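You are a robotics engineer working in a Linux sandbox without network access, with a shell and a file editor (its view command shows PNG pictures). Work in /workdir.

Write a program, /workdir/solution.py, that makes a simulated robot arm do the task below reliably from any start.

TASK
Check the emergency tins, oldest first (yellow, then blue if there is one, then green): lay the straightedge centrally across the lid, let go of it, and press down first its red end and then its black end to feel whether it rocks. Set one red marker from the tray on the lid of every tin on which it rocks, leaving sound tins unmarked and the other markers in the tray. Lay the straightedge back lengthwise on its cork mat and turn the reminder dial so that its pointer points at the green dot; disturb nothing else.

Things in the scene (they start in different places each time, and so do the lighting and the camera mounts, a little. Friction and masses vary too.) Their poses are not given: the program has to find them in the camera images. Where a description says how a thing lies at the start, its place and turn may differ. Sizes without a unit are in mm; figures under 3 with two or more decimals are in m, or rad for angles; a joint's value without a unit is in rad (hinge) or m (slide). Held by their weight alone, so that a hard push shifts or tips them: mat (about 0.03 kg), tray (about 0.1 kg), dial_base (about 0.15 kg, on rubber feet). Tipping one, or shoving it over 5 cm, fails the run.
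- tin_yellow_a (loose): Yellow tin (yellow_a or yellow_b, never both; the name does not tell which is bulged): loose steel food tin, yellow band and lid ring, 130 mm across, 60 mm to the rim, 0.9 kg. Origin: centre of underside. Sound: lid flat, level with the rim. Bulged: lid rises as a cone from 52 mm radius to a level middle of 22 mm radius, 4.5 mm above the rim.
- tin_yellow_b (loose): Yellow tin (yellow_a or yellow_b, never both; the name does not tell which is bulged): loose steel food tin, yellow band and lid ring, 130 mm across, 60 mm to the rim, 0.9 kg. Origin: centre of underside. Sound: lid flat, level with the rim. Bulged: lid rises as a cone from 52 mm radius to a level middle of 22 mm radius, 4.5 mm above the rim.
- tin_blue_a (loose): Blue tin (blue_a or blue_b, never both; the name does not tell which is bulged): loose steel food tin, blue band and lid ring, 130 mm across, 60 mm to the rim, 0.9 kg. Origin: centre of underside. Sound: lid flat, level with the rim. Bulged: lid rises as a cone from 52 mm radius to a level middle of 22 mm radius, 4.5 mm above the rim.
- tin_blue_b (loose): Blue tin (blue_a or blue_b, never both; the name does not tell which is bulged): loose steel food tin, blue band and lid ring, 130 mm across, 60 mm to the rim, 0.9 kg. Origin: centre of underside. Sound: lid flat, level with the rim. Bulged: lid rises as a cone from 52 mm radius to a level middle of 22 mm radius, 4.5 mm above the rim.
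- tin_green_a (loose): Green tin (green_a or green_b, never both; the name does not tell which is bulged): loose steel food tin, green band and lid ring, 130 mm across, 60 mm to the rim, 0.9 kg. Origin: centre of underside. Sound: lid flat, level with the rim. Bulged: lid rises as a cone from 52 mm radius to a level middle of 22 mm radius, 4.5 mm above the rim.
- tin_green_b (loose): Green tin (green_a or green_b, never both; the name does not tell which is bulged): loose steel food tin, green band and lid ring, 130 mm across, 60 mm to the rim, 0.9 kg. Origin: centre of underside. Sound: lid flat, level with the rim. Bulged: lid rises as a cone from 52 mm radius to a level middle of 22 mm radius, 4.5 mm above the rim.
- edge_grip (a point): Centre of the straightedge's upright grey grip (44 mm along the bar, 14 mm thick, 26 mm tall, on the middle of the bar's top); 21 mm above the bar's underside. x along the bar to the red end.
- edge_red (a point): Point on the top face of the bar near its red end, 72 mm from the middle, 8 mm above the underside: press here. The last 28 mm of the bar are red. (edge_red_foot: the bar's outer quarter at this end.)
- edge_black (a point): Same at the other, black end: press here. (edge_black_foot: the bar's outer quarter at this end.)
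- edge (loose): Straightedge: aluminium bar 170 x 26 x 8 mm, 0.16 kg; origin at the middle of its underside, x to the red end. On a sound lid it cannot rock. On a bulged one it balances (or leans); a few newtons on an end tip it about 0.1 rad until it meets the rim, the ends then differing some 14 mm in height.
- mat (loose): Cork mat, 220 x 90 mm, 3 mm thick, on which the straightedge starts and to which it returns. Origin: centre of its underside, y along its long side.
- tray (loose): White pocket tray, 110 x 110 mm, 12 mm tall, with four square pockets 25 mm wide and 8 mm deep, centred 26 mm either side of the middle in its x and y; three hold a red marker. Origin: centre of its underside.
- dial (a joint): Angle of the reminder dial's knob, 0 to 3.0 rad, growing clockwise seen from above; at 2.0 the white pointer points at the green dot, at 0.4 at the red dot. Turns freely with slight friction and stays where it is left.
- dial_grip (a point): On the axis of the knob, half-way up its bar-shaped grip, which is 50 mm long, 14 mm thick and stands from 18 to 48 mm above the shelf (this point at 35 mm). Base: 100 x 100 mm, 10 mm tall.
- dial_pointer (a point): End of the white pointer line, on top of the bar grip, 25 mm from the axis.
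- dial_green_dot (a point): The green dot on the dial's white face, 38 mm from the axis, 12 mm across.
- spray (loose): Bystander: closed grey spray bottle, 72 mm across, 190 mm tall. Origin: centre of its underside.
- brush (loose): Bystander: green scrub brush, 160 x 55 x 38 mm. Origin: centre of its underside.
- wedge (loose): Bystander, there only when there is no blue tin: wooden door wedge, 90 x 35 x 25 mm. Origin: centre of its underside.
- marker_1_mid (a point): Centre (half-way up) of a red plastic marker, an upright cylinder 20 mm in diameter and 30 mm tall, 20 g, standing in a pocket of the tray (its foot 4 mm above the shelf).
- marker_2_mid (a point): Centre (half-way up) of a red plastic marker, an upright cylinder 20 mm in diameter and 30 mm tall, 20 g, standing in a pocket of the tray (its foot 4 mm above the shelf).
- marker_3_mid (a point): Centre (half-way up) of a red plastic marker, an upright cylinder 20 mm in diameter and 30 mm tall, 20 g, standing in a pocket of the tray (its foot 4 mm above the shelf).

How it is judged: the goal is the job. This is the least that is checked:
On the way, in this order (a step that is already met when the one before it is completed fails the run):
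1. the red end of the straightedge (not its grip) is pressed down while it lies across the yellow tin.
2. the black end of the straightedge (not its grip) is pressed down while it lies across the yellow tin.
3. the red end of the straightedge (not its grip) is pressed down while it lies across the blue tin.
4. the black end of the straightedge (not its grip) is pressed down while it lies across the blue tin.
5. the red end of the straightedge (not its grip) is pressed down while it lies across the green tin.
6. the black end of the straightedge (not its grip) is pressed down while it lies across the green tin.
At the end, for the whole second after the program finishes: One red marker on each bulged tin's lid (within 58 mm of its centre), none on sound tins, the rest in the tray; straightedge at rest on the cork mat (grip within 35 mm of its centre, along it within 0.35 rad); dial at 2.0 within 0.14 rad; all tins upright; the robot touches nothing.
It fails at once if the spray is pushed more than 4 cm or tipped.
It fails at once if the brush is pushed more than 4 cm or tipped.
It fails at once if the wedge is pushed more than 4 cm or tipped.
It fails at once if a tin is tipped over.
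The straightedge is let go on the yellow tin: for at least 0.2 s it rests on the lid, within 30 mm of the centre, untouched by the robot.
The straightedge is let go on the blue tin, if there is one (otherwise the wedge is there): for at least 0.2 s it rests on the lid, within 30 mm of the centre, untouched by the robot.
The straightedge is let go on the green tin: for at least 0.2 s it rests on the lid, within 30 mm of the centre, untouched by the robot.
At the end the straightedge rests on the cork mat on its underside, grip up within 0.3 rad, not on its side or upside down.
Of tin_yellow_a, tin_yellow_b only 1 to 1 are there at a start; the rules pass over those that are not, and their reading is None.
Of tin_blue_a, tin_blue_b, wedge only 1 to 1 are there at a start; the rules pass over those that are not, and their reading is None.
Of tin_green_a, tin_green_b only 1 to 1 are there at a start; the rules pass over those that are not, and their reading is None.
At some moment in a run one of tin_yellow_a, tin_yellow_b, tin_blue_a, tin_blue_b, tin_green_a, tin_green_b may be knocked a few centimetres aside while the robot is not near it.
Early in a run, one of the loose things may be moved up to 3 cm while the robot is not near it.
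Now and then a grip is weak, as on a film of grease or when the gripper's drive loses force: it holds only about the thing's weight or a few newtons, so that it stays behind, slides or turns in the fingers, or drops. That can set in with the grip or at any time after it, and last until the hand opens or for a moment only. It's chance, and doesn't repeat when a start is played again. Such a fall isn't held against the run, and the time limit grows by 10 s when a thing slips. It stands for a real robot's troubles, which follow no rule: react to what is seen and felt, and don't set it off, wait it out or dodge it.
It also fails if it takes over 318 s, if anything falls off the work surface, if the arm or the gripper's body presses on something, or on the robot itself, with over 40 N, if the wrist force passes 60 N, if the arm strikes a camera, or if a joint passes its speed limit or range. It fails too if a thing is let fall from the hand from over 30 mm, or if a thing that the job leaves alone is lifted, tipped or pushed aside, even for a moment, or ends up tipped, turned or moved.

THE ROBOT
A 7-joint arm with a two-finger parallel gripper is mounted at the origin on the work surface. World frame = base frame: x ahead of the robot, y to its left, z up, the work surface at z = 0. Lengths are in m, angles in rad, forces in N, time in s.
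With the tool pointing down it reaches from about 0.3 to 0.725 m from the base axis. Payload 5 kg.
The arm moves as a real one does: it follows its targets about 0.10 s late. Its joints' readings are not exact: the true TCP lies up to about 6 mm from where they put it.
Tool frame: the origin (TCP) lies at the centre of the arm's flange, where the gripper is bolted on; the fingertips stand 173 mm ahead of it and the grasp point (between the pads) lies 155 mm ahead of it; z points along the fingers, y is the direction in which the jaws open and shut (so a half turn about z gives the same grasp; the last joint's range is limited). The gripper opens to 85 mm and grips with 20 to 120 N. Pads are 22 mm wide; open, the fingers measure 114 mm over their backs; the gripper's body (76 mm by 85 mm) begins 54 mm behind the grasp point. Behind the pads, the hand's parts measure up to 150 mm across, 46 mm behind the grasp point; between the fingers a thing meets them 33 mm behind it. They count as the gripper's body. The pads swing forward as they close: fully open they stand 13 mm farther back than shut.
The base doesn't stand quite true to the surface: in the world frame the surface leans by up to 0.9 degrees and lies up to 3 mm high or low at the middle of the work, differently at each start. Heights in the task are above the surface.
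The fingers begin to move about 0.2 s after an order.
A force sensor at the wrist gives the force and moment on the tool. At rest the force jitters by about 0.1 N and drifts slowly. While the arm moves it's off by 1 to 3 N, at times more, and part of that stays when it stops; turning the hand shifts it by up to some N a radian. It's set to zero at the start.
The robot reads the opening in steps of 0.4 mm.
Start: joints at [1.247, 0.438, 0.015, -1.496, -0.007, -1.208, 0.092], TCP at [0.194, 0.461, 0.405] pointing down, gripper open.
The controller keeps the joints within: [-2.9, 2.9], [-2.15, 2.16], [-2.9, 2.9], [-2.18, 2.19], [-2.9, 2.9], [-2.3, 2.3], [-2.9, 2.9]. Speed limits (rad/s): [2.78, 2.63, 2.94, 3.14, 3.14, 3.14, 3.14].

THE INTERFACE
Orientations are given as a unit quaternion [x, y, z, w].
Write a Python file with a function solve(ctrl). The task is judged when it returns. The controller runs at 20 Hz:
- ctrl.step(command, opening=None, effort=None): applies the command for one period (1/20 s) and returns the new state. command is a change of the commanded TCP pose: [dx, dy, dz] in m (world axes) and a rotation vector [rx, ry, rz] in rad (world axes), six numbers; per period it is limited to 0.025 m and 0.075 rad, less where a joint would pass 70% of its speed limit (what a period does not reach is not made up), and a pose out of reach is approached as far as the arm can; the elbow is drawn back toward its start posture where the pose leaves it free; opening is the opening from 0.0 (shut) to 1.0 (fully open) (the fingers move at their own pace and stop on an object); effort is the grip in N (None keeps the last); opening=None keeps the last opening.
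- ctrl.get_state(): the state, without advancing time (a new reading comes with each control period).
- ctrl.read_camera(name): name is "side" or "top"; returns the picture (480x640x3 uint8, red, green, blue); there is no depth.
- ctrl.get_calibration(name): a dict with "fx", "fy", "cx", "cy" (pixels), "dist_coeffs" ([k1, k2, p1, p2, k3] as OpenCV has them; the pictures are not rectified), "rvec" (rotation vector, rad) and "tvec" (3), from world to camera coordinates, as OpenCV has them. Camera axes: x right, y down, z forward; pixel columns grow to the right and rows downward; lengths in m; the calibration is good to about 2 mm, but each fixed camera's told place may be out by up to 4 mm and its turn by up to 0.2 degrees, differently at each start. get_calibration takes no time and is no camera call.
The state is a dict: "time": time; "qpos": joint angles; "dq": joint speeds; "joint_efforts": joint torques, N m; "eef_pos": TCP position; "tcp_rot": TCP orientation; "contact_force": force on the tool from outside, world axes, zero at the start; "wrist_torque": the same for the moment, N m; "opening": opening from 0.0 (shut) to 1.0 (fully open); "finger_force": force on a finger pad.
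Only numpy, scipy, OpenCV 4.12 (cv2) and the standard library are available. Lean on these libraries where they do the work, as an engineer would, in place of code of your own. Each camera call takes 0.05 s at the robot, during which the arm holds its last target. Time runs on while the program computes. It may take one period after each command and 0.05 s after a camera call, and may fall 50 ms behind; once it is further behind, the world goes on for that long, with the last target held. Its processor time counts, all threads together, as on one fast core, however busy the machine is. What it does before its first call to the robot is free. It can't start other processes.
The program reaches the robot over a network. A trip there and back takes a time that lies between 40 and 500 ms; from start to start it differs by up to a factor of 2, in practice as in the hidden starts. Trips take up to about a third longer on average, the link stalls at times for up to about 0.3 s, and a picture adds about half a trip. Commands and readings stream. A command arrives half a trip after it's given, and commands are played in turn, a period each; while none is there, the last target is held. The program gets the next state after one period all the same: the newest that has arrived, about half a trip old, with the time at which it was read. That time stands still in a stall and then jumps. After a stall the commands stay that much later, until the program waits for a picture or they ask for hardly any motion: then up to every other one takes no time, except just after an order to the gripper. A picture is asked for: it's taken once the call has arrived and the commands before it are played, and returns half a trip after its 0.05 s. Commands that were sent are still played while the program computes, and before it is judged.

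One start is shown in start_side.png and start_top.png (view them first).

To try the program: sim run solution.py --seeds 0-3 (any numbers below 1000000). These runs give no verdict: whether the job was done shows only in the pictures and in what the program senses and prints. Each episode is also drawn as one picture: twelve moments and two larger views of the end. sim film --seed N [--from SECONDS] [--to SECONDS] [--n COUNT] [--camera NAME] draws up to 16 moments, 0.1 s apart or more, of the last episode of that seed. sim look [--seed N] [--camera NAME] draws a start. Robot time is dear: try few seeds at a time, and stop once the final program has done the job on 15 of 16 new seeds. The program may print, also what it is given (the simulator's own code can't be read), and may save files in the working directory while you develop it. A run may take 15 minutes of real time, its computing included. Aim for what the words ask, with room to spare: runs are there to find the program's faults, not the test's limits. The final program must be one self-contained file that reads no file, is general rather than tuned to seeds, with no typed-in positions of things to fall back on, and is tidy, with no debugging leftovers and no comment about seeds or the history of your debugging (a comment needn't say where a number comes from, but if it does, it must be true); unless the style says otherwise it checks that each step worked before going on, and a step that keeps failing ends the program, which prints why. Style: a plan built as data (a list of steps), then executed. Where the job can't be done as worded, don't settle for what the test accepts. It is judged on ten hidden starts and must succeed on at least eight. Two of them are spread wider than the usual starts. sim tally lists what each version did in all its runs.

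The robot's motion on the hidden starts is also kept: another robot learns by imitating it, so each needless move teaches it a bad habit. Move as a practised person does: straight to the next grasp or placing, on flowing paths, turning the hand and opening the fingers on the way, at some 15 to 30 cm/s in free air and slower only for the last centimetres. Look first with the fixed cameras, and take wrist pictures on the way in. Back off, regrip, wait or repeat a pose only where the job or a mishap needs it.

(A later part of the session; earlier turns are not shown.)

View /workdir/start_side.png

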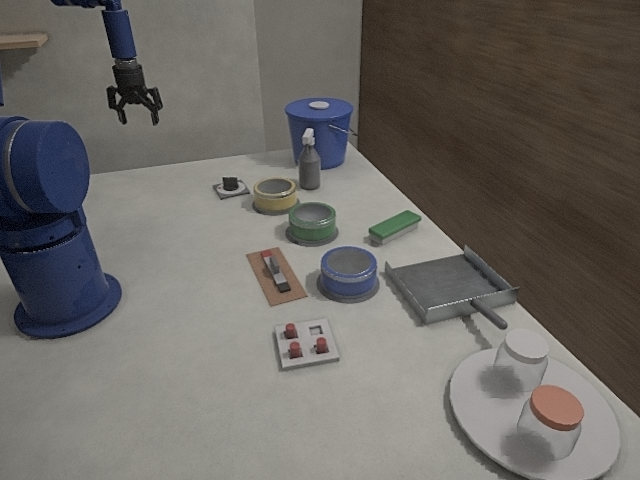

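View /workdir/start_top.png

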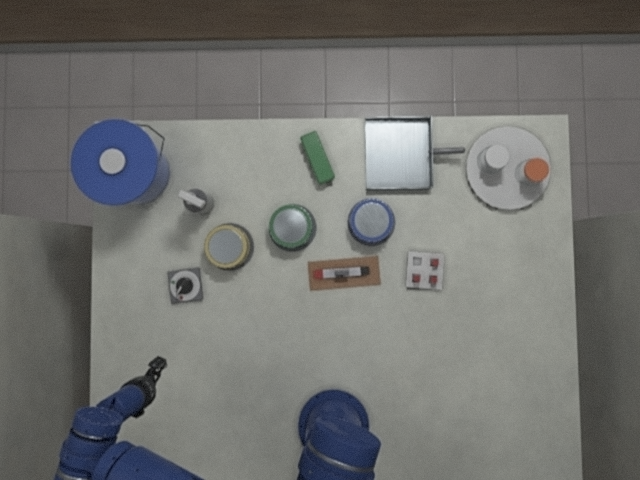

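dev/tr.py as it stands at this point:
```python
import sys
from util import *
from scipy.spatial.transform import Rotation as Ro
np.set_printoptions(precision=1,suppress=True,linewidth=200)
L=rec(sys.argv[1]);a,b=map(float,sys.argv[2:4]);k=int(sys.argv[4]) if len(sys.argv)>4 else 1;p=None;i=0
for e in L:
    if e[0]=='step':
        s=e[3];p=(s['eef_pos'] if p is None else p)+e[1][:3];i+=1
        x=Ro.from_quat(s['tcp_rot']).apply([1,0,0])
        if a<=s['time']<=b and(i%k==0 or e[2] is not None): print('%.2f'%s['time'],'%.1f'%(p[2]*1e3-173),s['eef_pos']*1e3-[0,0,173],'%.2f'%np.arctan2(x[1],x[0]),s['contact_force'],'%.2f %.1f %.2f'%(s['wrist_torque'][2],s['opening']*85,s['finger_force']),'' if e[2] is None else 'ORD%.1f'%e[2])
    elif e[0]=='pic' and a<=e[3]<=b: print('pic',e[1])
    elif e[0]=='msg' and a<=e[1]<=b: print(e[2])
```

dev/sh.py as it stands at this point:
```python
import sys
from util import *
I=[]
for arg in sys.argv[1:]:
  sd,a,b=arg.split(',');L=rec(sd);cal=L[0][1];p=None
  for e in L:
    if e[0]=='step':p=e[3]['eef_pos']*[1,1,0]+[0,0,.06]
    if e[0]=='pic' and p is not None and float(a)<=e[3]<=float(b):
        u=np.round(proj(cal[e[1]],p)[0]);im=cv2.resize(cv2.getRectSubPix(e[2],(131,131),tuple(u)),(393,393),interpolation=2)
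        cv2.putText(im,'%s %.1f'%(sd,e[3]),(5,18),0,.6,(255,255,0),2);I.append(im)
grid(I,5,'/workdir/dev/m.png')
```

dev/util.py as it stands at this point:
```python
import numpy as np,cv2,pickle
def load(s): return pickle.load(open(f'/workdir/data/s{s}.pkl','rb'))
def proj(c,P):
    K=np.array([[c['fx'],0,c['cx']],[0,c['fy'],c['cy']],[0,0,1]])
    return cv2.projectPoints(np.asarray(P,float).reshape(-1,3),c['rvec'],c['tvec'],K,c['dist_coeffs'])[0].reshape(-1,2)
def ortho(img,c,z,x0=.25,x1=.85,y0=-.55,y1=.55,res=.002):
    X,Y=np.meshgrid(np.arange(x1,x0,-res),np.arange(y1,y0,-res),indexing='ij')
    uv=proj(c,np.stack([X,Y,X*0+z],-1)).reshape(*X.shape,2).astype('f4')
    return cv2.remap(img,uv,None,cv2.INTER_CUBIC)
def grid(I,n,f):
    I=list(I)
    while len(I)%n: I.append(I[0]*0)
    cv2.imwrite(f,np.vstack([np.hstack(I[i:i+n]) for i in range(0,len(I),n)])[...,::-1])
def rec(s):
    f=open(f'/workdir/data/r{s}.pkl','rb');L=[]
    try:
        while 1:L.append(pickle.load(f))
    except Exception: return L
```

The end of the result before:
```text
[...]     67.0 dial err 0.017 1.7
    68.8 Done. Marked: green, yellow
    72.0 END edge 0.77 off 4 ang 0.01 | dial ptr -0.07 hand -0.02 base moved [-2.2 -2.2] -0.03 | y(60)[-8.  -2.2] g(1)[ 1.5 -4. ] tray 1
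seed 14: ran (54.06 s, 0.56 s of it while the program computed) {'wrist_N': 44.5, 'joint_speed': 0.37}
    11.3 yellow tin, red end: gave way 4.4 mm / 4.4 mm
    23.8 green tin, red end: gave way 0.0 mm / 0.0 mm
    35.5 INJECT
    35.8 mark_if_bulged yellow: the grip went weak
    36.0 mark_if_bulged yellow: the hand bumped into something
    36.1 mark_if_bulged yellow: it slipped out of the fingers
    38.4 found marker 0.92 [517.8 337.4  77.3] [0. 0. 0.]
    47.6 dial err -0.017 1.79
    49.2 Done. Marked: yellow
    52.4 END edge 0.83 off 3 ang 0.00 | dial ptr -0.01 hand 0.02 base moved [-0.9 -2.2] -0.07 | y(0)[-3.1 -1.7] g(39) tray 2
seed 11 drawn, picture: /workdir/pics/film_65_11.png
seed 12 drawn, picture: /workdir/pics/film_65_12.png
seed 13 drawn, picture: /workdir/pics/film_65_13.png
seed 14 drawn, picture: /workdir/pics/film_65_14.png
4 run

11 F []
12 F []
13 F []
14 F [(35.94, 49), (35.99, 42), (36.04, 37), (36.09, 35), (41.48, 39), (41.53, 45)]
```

```bash
cd /workdir/dev; (python3 tr.py 12 49.9 51;echo; python3 tr.py 14 35.3 36.3;echo;python3 tr.py 14 40.6 41.8;echo; python3 tr.py 11 4.7 7.6 2)|tr -s ' '; python3 sh.py 12,45,49 13,18,27 11,5,8 13,50.5,51.1; cd ..; sim film --seed 12 --from 49 --to 50.6 --n 4
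```

View /workdir/dev/m.png

```text
49.91 73.3 [ 426.5 -221. 96.4] 2.15 [ 0. 0.5 -0. ] 0.01 43.8 0.00 
49.96 66.5 [ 431.9 -224.3 89.7] 2.17 [-1.1 -1.2 1. ] 0.00 43.8 0.00 
49.97 59.6 [ 432.8 -224.8 88.5] 2.17 [-1.7 -1. 1. ] 0.01 43.8 0.00 
50.06 52.6 [ 442.3 -230.8 75.7] 2.20 [-0.1 -0.9 -0.6] 0.05 43.8 0.00 
50.11 45.7 [ 445.8 -233.6 69.2] 2.22 [-1.5 -0.4 -0.3] -0.01 43.8 0.00 
50.16 38.7 [ 449.1 -235.7 63.3] 2.23 [-2.1 -0.5 0.6] -0.02 43.8 0.00 
50.21 31.7 [ 452.4 -237.5 57.6] 2.24 [-0.1 0.1 0.5] 0.01 43.8 0.00 
50.26 24.7 [ 454.8 -239.1 51.3] 2.25 [-0. -1.2 0.4] -0.00 43.8 0.00 
50.31 17.7 [ 456.4 -239.9 44.8] 2.25 [ 1.4 -0.5 -0.3] 0.01 43.8 0.00 
50.36 10.7 [ 456.9 -240.8 38.9] 2.26 [ 1.5 -0.5 0.1] 0.01 43.8 0.00 
50.41 3.8 [ 457. -241.4 33.4] 2.26 [0. 0.2 0.3] -0.01 43.8 0.00 
50.46 -2.5 [ 457. -241.7 27.5] 2.26 [1.3 0.7 0.2] -0.00 43.8 0.00 
50.51 -7.9 [ 457.3 -241.5 21. ] 2.26 [-2.1 1.5 6.7] -0.11 43.8 3.42 

35.34 103.1 [389.5 340.1 84.4] 1.63 [-0.9 0.7 -1.3] -0.00 18.8 20.38 
35.39 103.8 [398.6 339.9 93.3] 1.63 [-1.1 0.8 -0.1] -0.01 18.8 20.38 
35.44 104.2 [409.8 339.3 100.7] 1.63 [ 0. -0.2 0.8] 0.00 18.8 20.38 
35.49 104.5 [422.6 338.3 106.5] 1.63 [ 0.6 -0.6 0.9] 0.01 18.8 20.38 
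INJECT
35.54 104.7 [436.4 336.9 109.8] 1.63 [0.4 0.6 1.5] 0.00 18.8 20.38 ORD0.3
35.59 104.1 [450.5 335.1 111. ] 1.63 [ 0.4 -0.9 2.1] -0.00 18.8 20.38 
35.64 102.3 [464.5 333.2 110.8] 1.63 [1.3 0. 1.6] -0.00 18.8 20.38 
35.69 99.4 [478.3 331.5 109.9] 1.63 [1.7 0.1 2.5] -0.00 18.8 20.38 
35.74 95.9 [491.2 329.9 108.6] 1.63 [0.1 0.1 1.4] -0.00 18.8 20.38 
35.79 92.6 [502.3 328.7 106.6] 1.63 [ 2.3 -0.2 0.8] -0.00 21.4 0.00 ORD0.0
mark_if_bulged yellow: the grip went weak
35.84 92.8 [510.6 327.7 103.6] 1.62 [0.5 0.6 0.9] -0.02 22.8 0.00 
35.89 93.8 [515.6 326.9 99.8] 1.62 [ 0.4 -0.5 -0.9] 0.02 22.8 0.00 
35.94 95.8 [517.7 326.3 96.5] 1.62 [ 1.7 -0.1 48.9] -0.05 22.8 24.85 
35.99 101.5 [519.2 326.1 96. ] 1.63 [ 4.4 -2.5 42. ] -0.08 23.2 21.25 
mark_if_bulged yellow: the hand bumped into something
36.04 101.6 [519.6 326.3 96.4] 1.63 [ 4.8 0.6 36.5] -0.03 20.6 18.24 
36.09 101.9 [519.3 326.3 97. ] 1.63 [ 6.2 3.8 35.5] -0.00 13.6 17.84 
36.14 102.3 [518.4 326.4 98. ] 1.63 [1. 1.3 8.9] -0.01 6.3 11.07 
mark_if_bulged yellow: it slipped out of the fingers
36.19 102.3 [517.4 326.9 98.4] 1.63 [-0.1 0.2 -0.2] 0.00 0.4 0.00 ORD0.4
36.24 102.3 [516.8 327.6 98.6] 1.63 [-0.2 0.1 -0.3] 0.00 0.0 0.00 
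36.29 102.3 [516.5 327.9 98.9] 1.63 [ 0. 0.4 -0.1] 0.00 0.0 0.00 

40.62 79.6 [521.5 332.7 89.7] 1.63 [ 0.5 0.4 -0.1] -0.01 37.9 0.00 
40.67 78.9 [521.3 332.6 87. ] 1.63 [-0.4 -0.4 0. ] -0.01 37.9 0.00 
40.73 78.6 [521.2 332.6 84.8] 1.63 [ 0.3 -0.4 -0.7] 0.01 37.9 0.00 
40.77 78.5 [521.2 332.7 83.2] 1.63 [ 0.2 -0.3 -0.3] 0.01 37.9 0.00 
40.83 79.5 [521.3 332.8 82. ] 1.63 [-0.5 0.3 -0.4] -0.01 37.9 0.00 ORD0.0
pic side
41.03 79.5 [521.7 332.7 80.5] 1.63 [0.2 0.4 0.1] 0.00 37.9 0.00 
41.08 79.5 [521.7 332.7 80.5] 1.63 [0.2 0.3 0. ] 0.00 34.6 0.00 
41.13 79.5 [521.8 332.7 80.5] 1.63 [ 0.1 0.3 -0.1] -0.01 27.3 0.00 
41.18 79.5 [521.8 332.7 80.5] 1.63 [-0.6 -0.1 0.2] -0.01 19.9 0.70 
41.23 79.5 [521.9 332.8 80.5] 1.63 [-1.7 -0.2 7.5] -0.00 18.8 21.36 
41.28 79.6 [521.9 332.8 80.5] 1.63 [-1.7 -1. 9. ] 0.00 18.8 21.51 
41.33 80.2 [522. 332.9 80.5] 1.63 [-2.2 -1. 10.9] -0.01 18.8 21.67 
41.38 81.3 [522. 332.9 80.5] 1.63 [-3. -1.1 13.6] -0.01 18.8 21.91 
41.43 82.7 [522. 332.8 80.4] 1.63 [ 0.1 2.6 24.2] 0.00 18.8 22.87 
41.48 84.0 [521.9 332.6 80.2] 1.63 [ 1. 6.3 39.4] -0.00 18.8 24.21 
41.53 84.9 [521.8 332.4 80.1] 1.63 [ 2.8 9. 45.3] 0.00 18.8 24.69 
41.58 85.3 [521.3 331.8 80.3] 1.63 [ 4.4 5.7 25.9] -0.02 18.8 22.96 
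41.63 85.4 [520. 330.6 80.4] 1.63 [ 2.5 2.2 14.9] -0.01 18.8 22.12 
pic side

4.76 27.1 [551.6 76.4 21.3] 1.46 [ 2.2 -0. 2.7] -0.03 13.3 21.09 
4.86 41.8 [551.5 76.9 21.2] 1.47 [ 0.3 -0.6 0.1] -0.01 13.6 7.63 
lay_edge yellow: the grip went weak
4.96 41.7 [549.4 76.9 25.3] 1.47 [ 0.7 -1. -1.6] 0.01 13.6 4.83 
5.06 41.5 [548.9 76.4 36.5] 1.47 [-2.3 -1.6 1.3] -0.00 13.6 2.51 
5.16 41.4 [551. 76.5 43.2] 1.46 [0.4 0.3 0.9] 0.00 2.2 0.00 
lay_edge yellow: it slipped out of the fingers
5.21 41.4 [551.4 76.5 43.7] 1.46 [-0.1 -0. -0.3] 0.01 0.0 0.00 ORD0.4
5.26 41.4 [551.5 76.5 43.8] 1.46 [ 0.1 -0.4 0.1] -0.01 0.0 0.00 
5.36 41.4 [551.4 76.5 43.8] 1.46 [-0.1 -0.2 -0.1] 0.01 0.0 0.00 
5.46 41.4 [551.6 76.5 44. ] 1.46 [-0.1 -0.3 -0.1] -0.01 2.6 0.00 
5.56 41.4 [551.7 76.5 44.1] 1.46 [ 0. -0.2 0.2] 0.00 16.9 0.00 
5.66 41.4 [551.8 76.4 44. ] 1.46 [ 0.1 -0.1 -0.1] 0.00 32.0 0.00 
pic side
5.88 41.3 [551.4 76.5 42.2] 1.46 [ 0.4 -0.6 0.2] 0.00 37.9 0.00 ORD0.4
5.92 40.5 [551.4 76.8 41.9] 1.46 [ 0.5 -0.2 0.1] 0.00 37.9 0.00 
6.03 35.5 [551.3 77. 41.7] 1.46 [ 0.2 -0.5 0.1] -0.01 37.9 0.00 
6.12 28.2 [551.1 77. 40.4] 1.46 [ 0.3 -0.5 1. ] -0.00 37.9 0.00 
6.22 23.2 [552.2 77.3 35.7] 1.45 [ 0.4 -0.4 -0. ] -0.01 37.9 0.00 
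6.33 21.0 [552.5 78.2 28.2] 1.44 [ 1.1 -1. -0.5] 0.01 37.9 0.00 
6.42 20.4 [550.8 78.6 22.2] 1.44 [ 0. 0.4 -1.2] 0.01 37.9 0.00 
6.53 21.4 [550.1 78. 20.1] 1.44 [-0.4 0.1 -0.4] 0.01 37.9 0.00 ORD0.0
pic side
pic top
6.96 21.4 [550. 78.1 20.1] 1.44 [ 2. 0.4 15.4] 0.09 13.6 20.73 
7.06 23.4 [550. 78.1 20.1] 1.44 [ 1.7 0.1 12.9] 0.08 13.6 20.33 
7.16 33.4 [549.8 78.1 20. ] 1.44 [0.6 0.2 0.9] 0.01 13.6 21.16 
7.26 51.4 [549.9 78.1 22.6] 1.44 [ 1.5 0.8 -2.5] 0.01 13.6 19.52 
7.36 71.4 [547. 77.4 33.7] 1.44 [-0.9 0.4 -4.8] -0.00 13.3 19.47 
lay_edge yellow: the grip went weak
7.45 80.7 [546.7 77.2 51.6] 1.44 [-1.2 0.1 -0.2] -0.01 2.9 0.00 
lay_edge yellow: it slipped out of the fingers
7.51 80.7 [547.4 77.2 64.6] 1.44 [-1.7 1.4 -0. ] -0.00 0.0 0.00 ORD0.4
7.56 80.7 [548.4 77.3 74.6] 1.44 [-0.9 -0.4 1.1] -0.00 0.0 0.00 
picture: /workdir/pics/part_1_12.png
```

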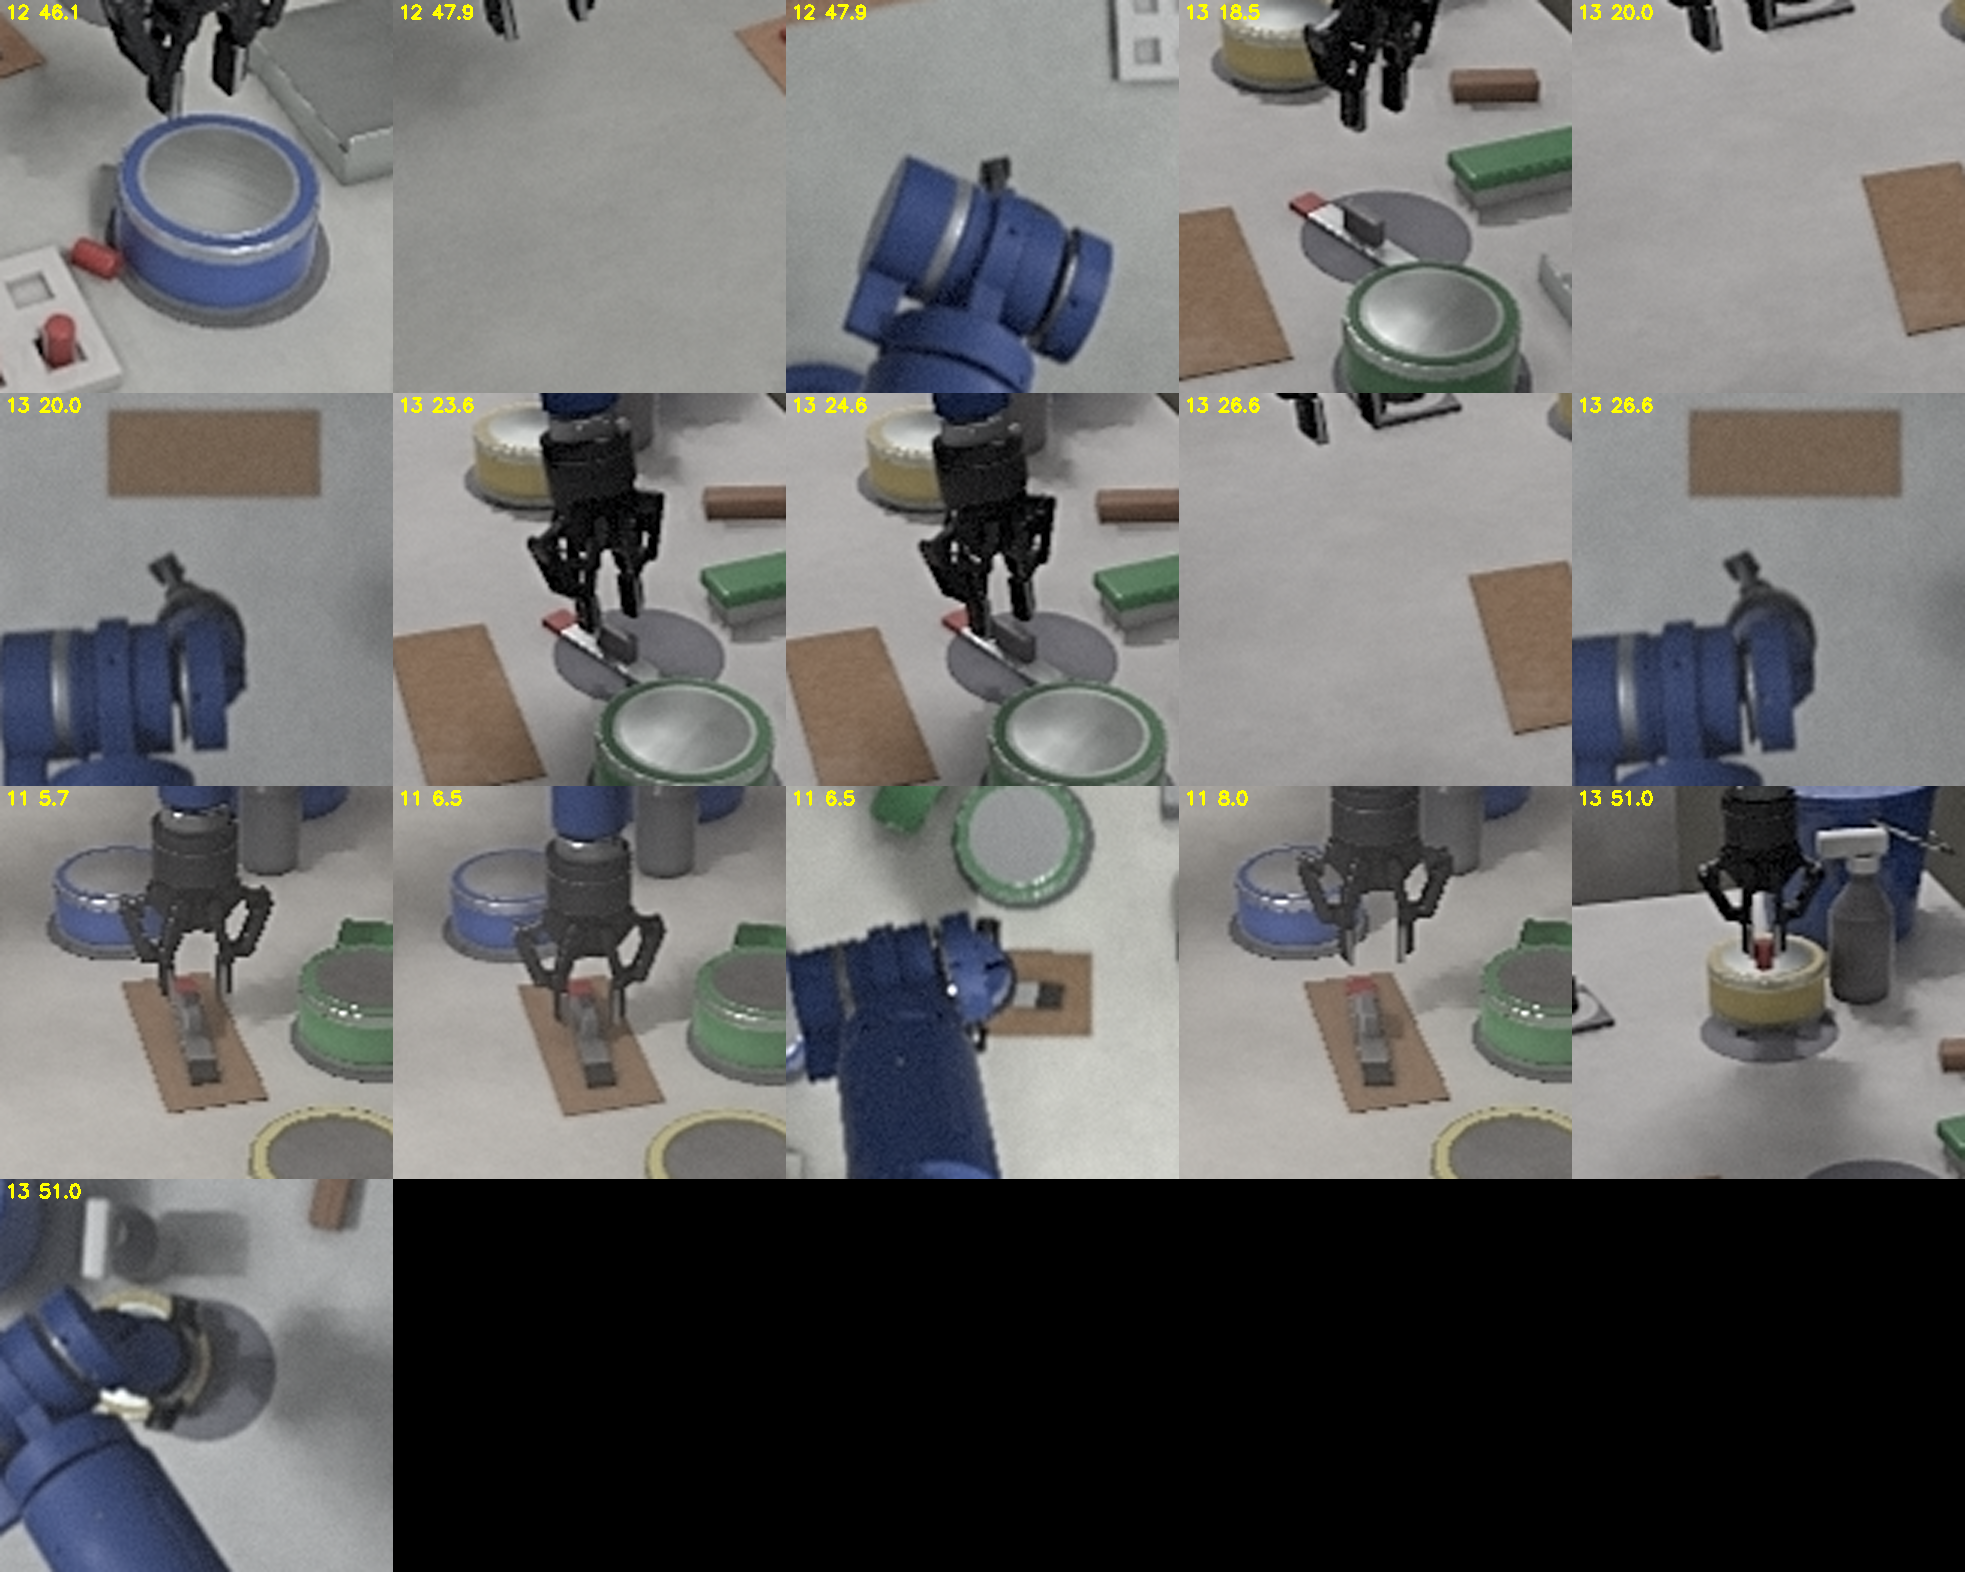

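```bash
cd /workdir/dev; python3 tr.py 11 6.9 7.5|tr -s ' '; cat > gp.py <<'E'
import sys
from util import *
for sd in sys.argv[1:]:
    S=[e[3] for e in rec(sd) if e[0]=='step'];run=[];o=''
    for s in S:
        if s['finger_force']>12 and s['opening']*85>10: run.append(s)
        elif run:
            if len(run)>20: o+=' | %.1f>%.1f %.1f>%.1f'%(run[1]['opening']*85,run[18]['opening']*85,run[1]['finger_force'],run[18]['finger_force'])
            run=[]
    print(sd,o)
E
python3 gp.py 3 5 8 9 11 12 13 14
```

```text
6.91 21.4 [550.1 78.1 20.1] 1.44 [ 0.6 -0.1 0.3] 0.00 16.2 0.00 
6.96 21.4 [550. 78.1 20.1] 1.44 [ 2. 0.4 15.4] 0.09 13.6 20.73 
7.01 21.7 [550. 78.1 20.1] 1.44 [ 1.7 0. 12.2] 0.08 13.6 20.29 
7.06 23.4 [550. 78.1 20.1] 1.44 [ 1.7 0.1 12.9] 0.08 13.6 20.33 
7.11 27.1 [550. 78.1 20.1] 1.44 [1.9 0.1 2.7] 0.02 13.6 20.56 
7.16 33.4 [549.8 78.1 20. ] 1.44 [0.6 0.2 0.9] 0.01 13.6 21.16 
7.21 41.7 [549.9 78.1 20.5] 1.44 [-0.6 -0.2 -2.4] 0.01 13.6 20.55 
7.26 51.4 [549.9 78.1 22.6] 1.44 [ 1.5 0.8 -2.5] 0.01 13.6 19.52 
7.31 61.4 [548.6 77.7 27. ] 1.44 [-0.7 -0.7 -3.3] -0.00 13.3 19.48 
7.36 71.4 [547. 77.4 33.7] 1.44 [-0.9 0.4 -4.8] -0.00 13.3 19.47 
7.41 81.2 [546.5 77.3 42.7] 1.44 [-1.3 -0.3 -1.9] -0.00 9.6 0.00 
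lay_edge yellow: the grip went weak
7.45 80.7 [546.7 77.2 51.6] 1.44 [-1.2 0.1 -0.2] -0.01 2.9 0.00 
lay_edge yellow: it slipped out of the fingers
3  | 13.3>13.3 30.1>28.1 | 13.3>13.3 28.9>28.9 | 13.3>13.3 29.4>28.3 | 13.3>13.3 28.0>28.0 | 18.8>18.8 25.7>25.4 | 18.8>18.4 25.5>25.4
5  | 13.3>13.3 30.2>27.5 | 13.3>13.3 29.9>28.6 | 13.3>13.3 29.1>27.7 | 13.3>13.3 28.6>28.1 | 18.8>18.8 26.4>25.4 | 18.8>18.8 25.6>25.4
8  | 13.3>13.3 30.2>28.6 | 13.3>13.3 27.9>27.9 | 13.3>13.3 31.5>31.5 | 13.3>13.3 30.6>29.5 | 13.3>13.3 28.9>28.3 | 18.8>18.8 25.5>25.4
9  | 13.3>13.3 32.0>30.4 | 13.3>13.3 29.9>28.6 | 13.3>13.3 27.4>27.4 | 13.3>13.3 28.0>27.5 | 18.8>18.8 25.8>25.5 | 18.8>18.4 25.6>25.5
11  | 13.3>13.3 23.5>21.1 | 13.3>13.3 23.0>21.7 | 13.6>13.6 20.4>20.4 | 13.3>13.3 22.9>21.8 | 13.3>13.3 20.5>20.5 | 18.8>18.8 21.1>20.4
12  | 13.3>13.3 23.8>22.7 | 13.3>13.3 22.5>22.4 | 13.3>13.3 23.3>21.9 | 13.3>13.3 24.1>21.0
13  | 13.3>13.3 24.7>23.6 | 13.3>13.3 23.2>21.9 | 13.3>13.3 22.9>22.0 | 13.3>13.3 22.5>21.7 | 18.8>18.8 20.9>20.3 | 18.8>18.8 21.1>20.5
14  | 13.3>13.3 23.9>23.9 | 13.3>13.3 23.2>22.0 | 13.3>13.3 22.4>21.2 | 18.8>18.8 21.1>20.4
```

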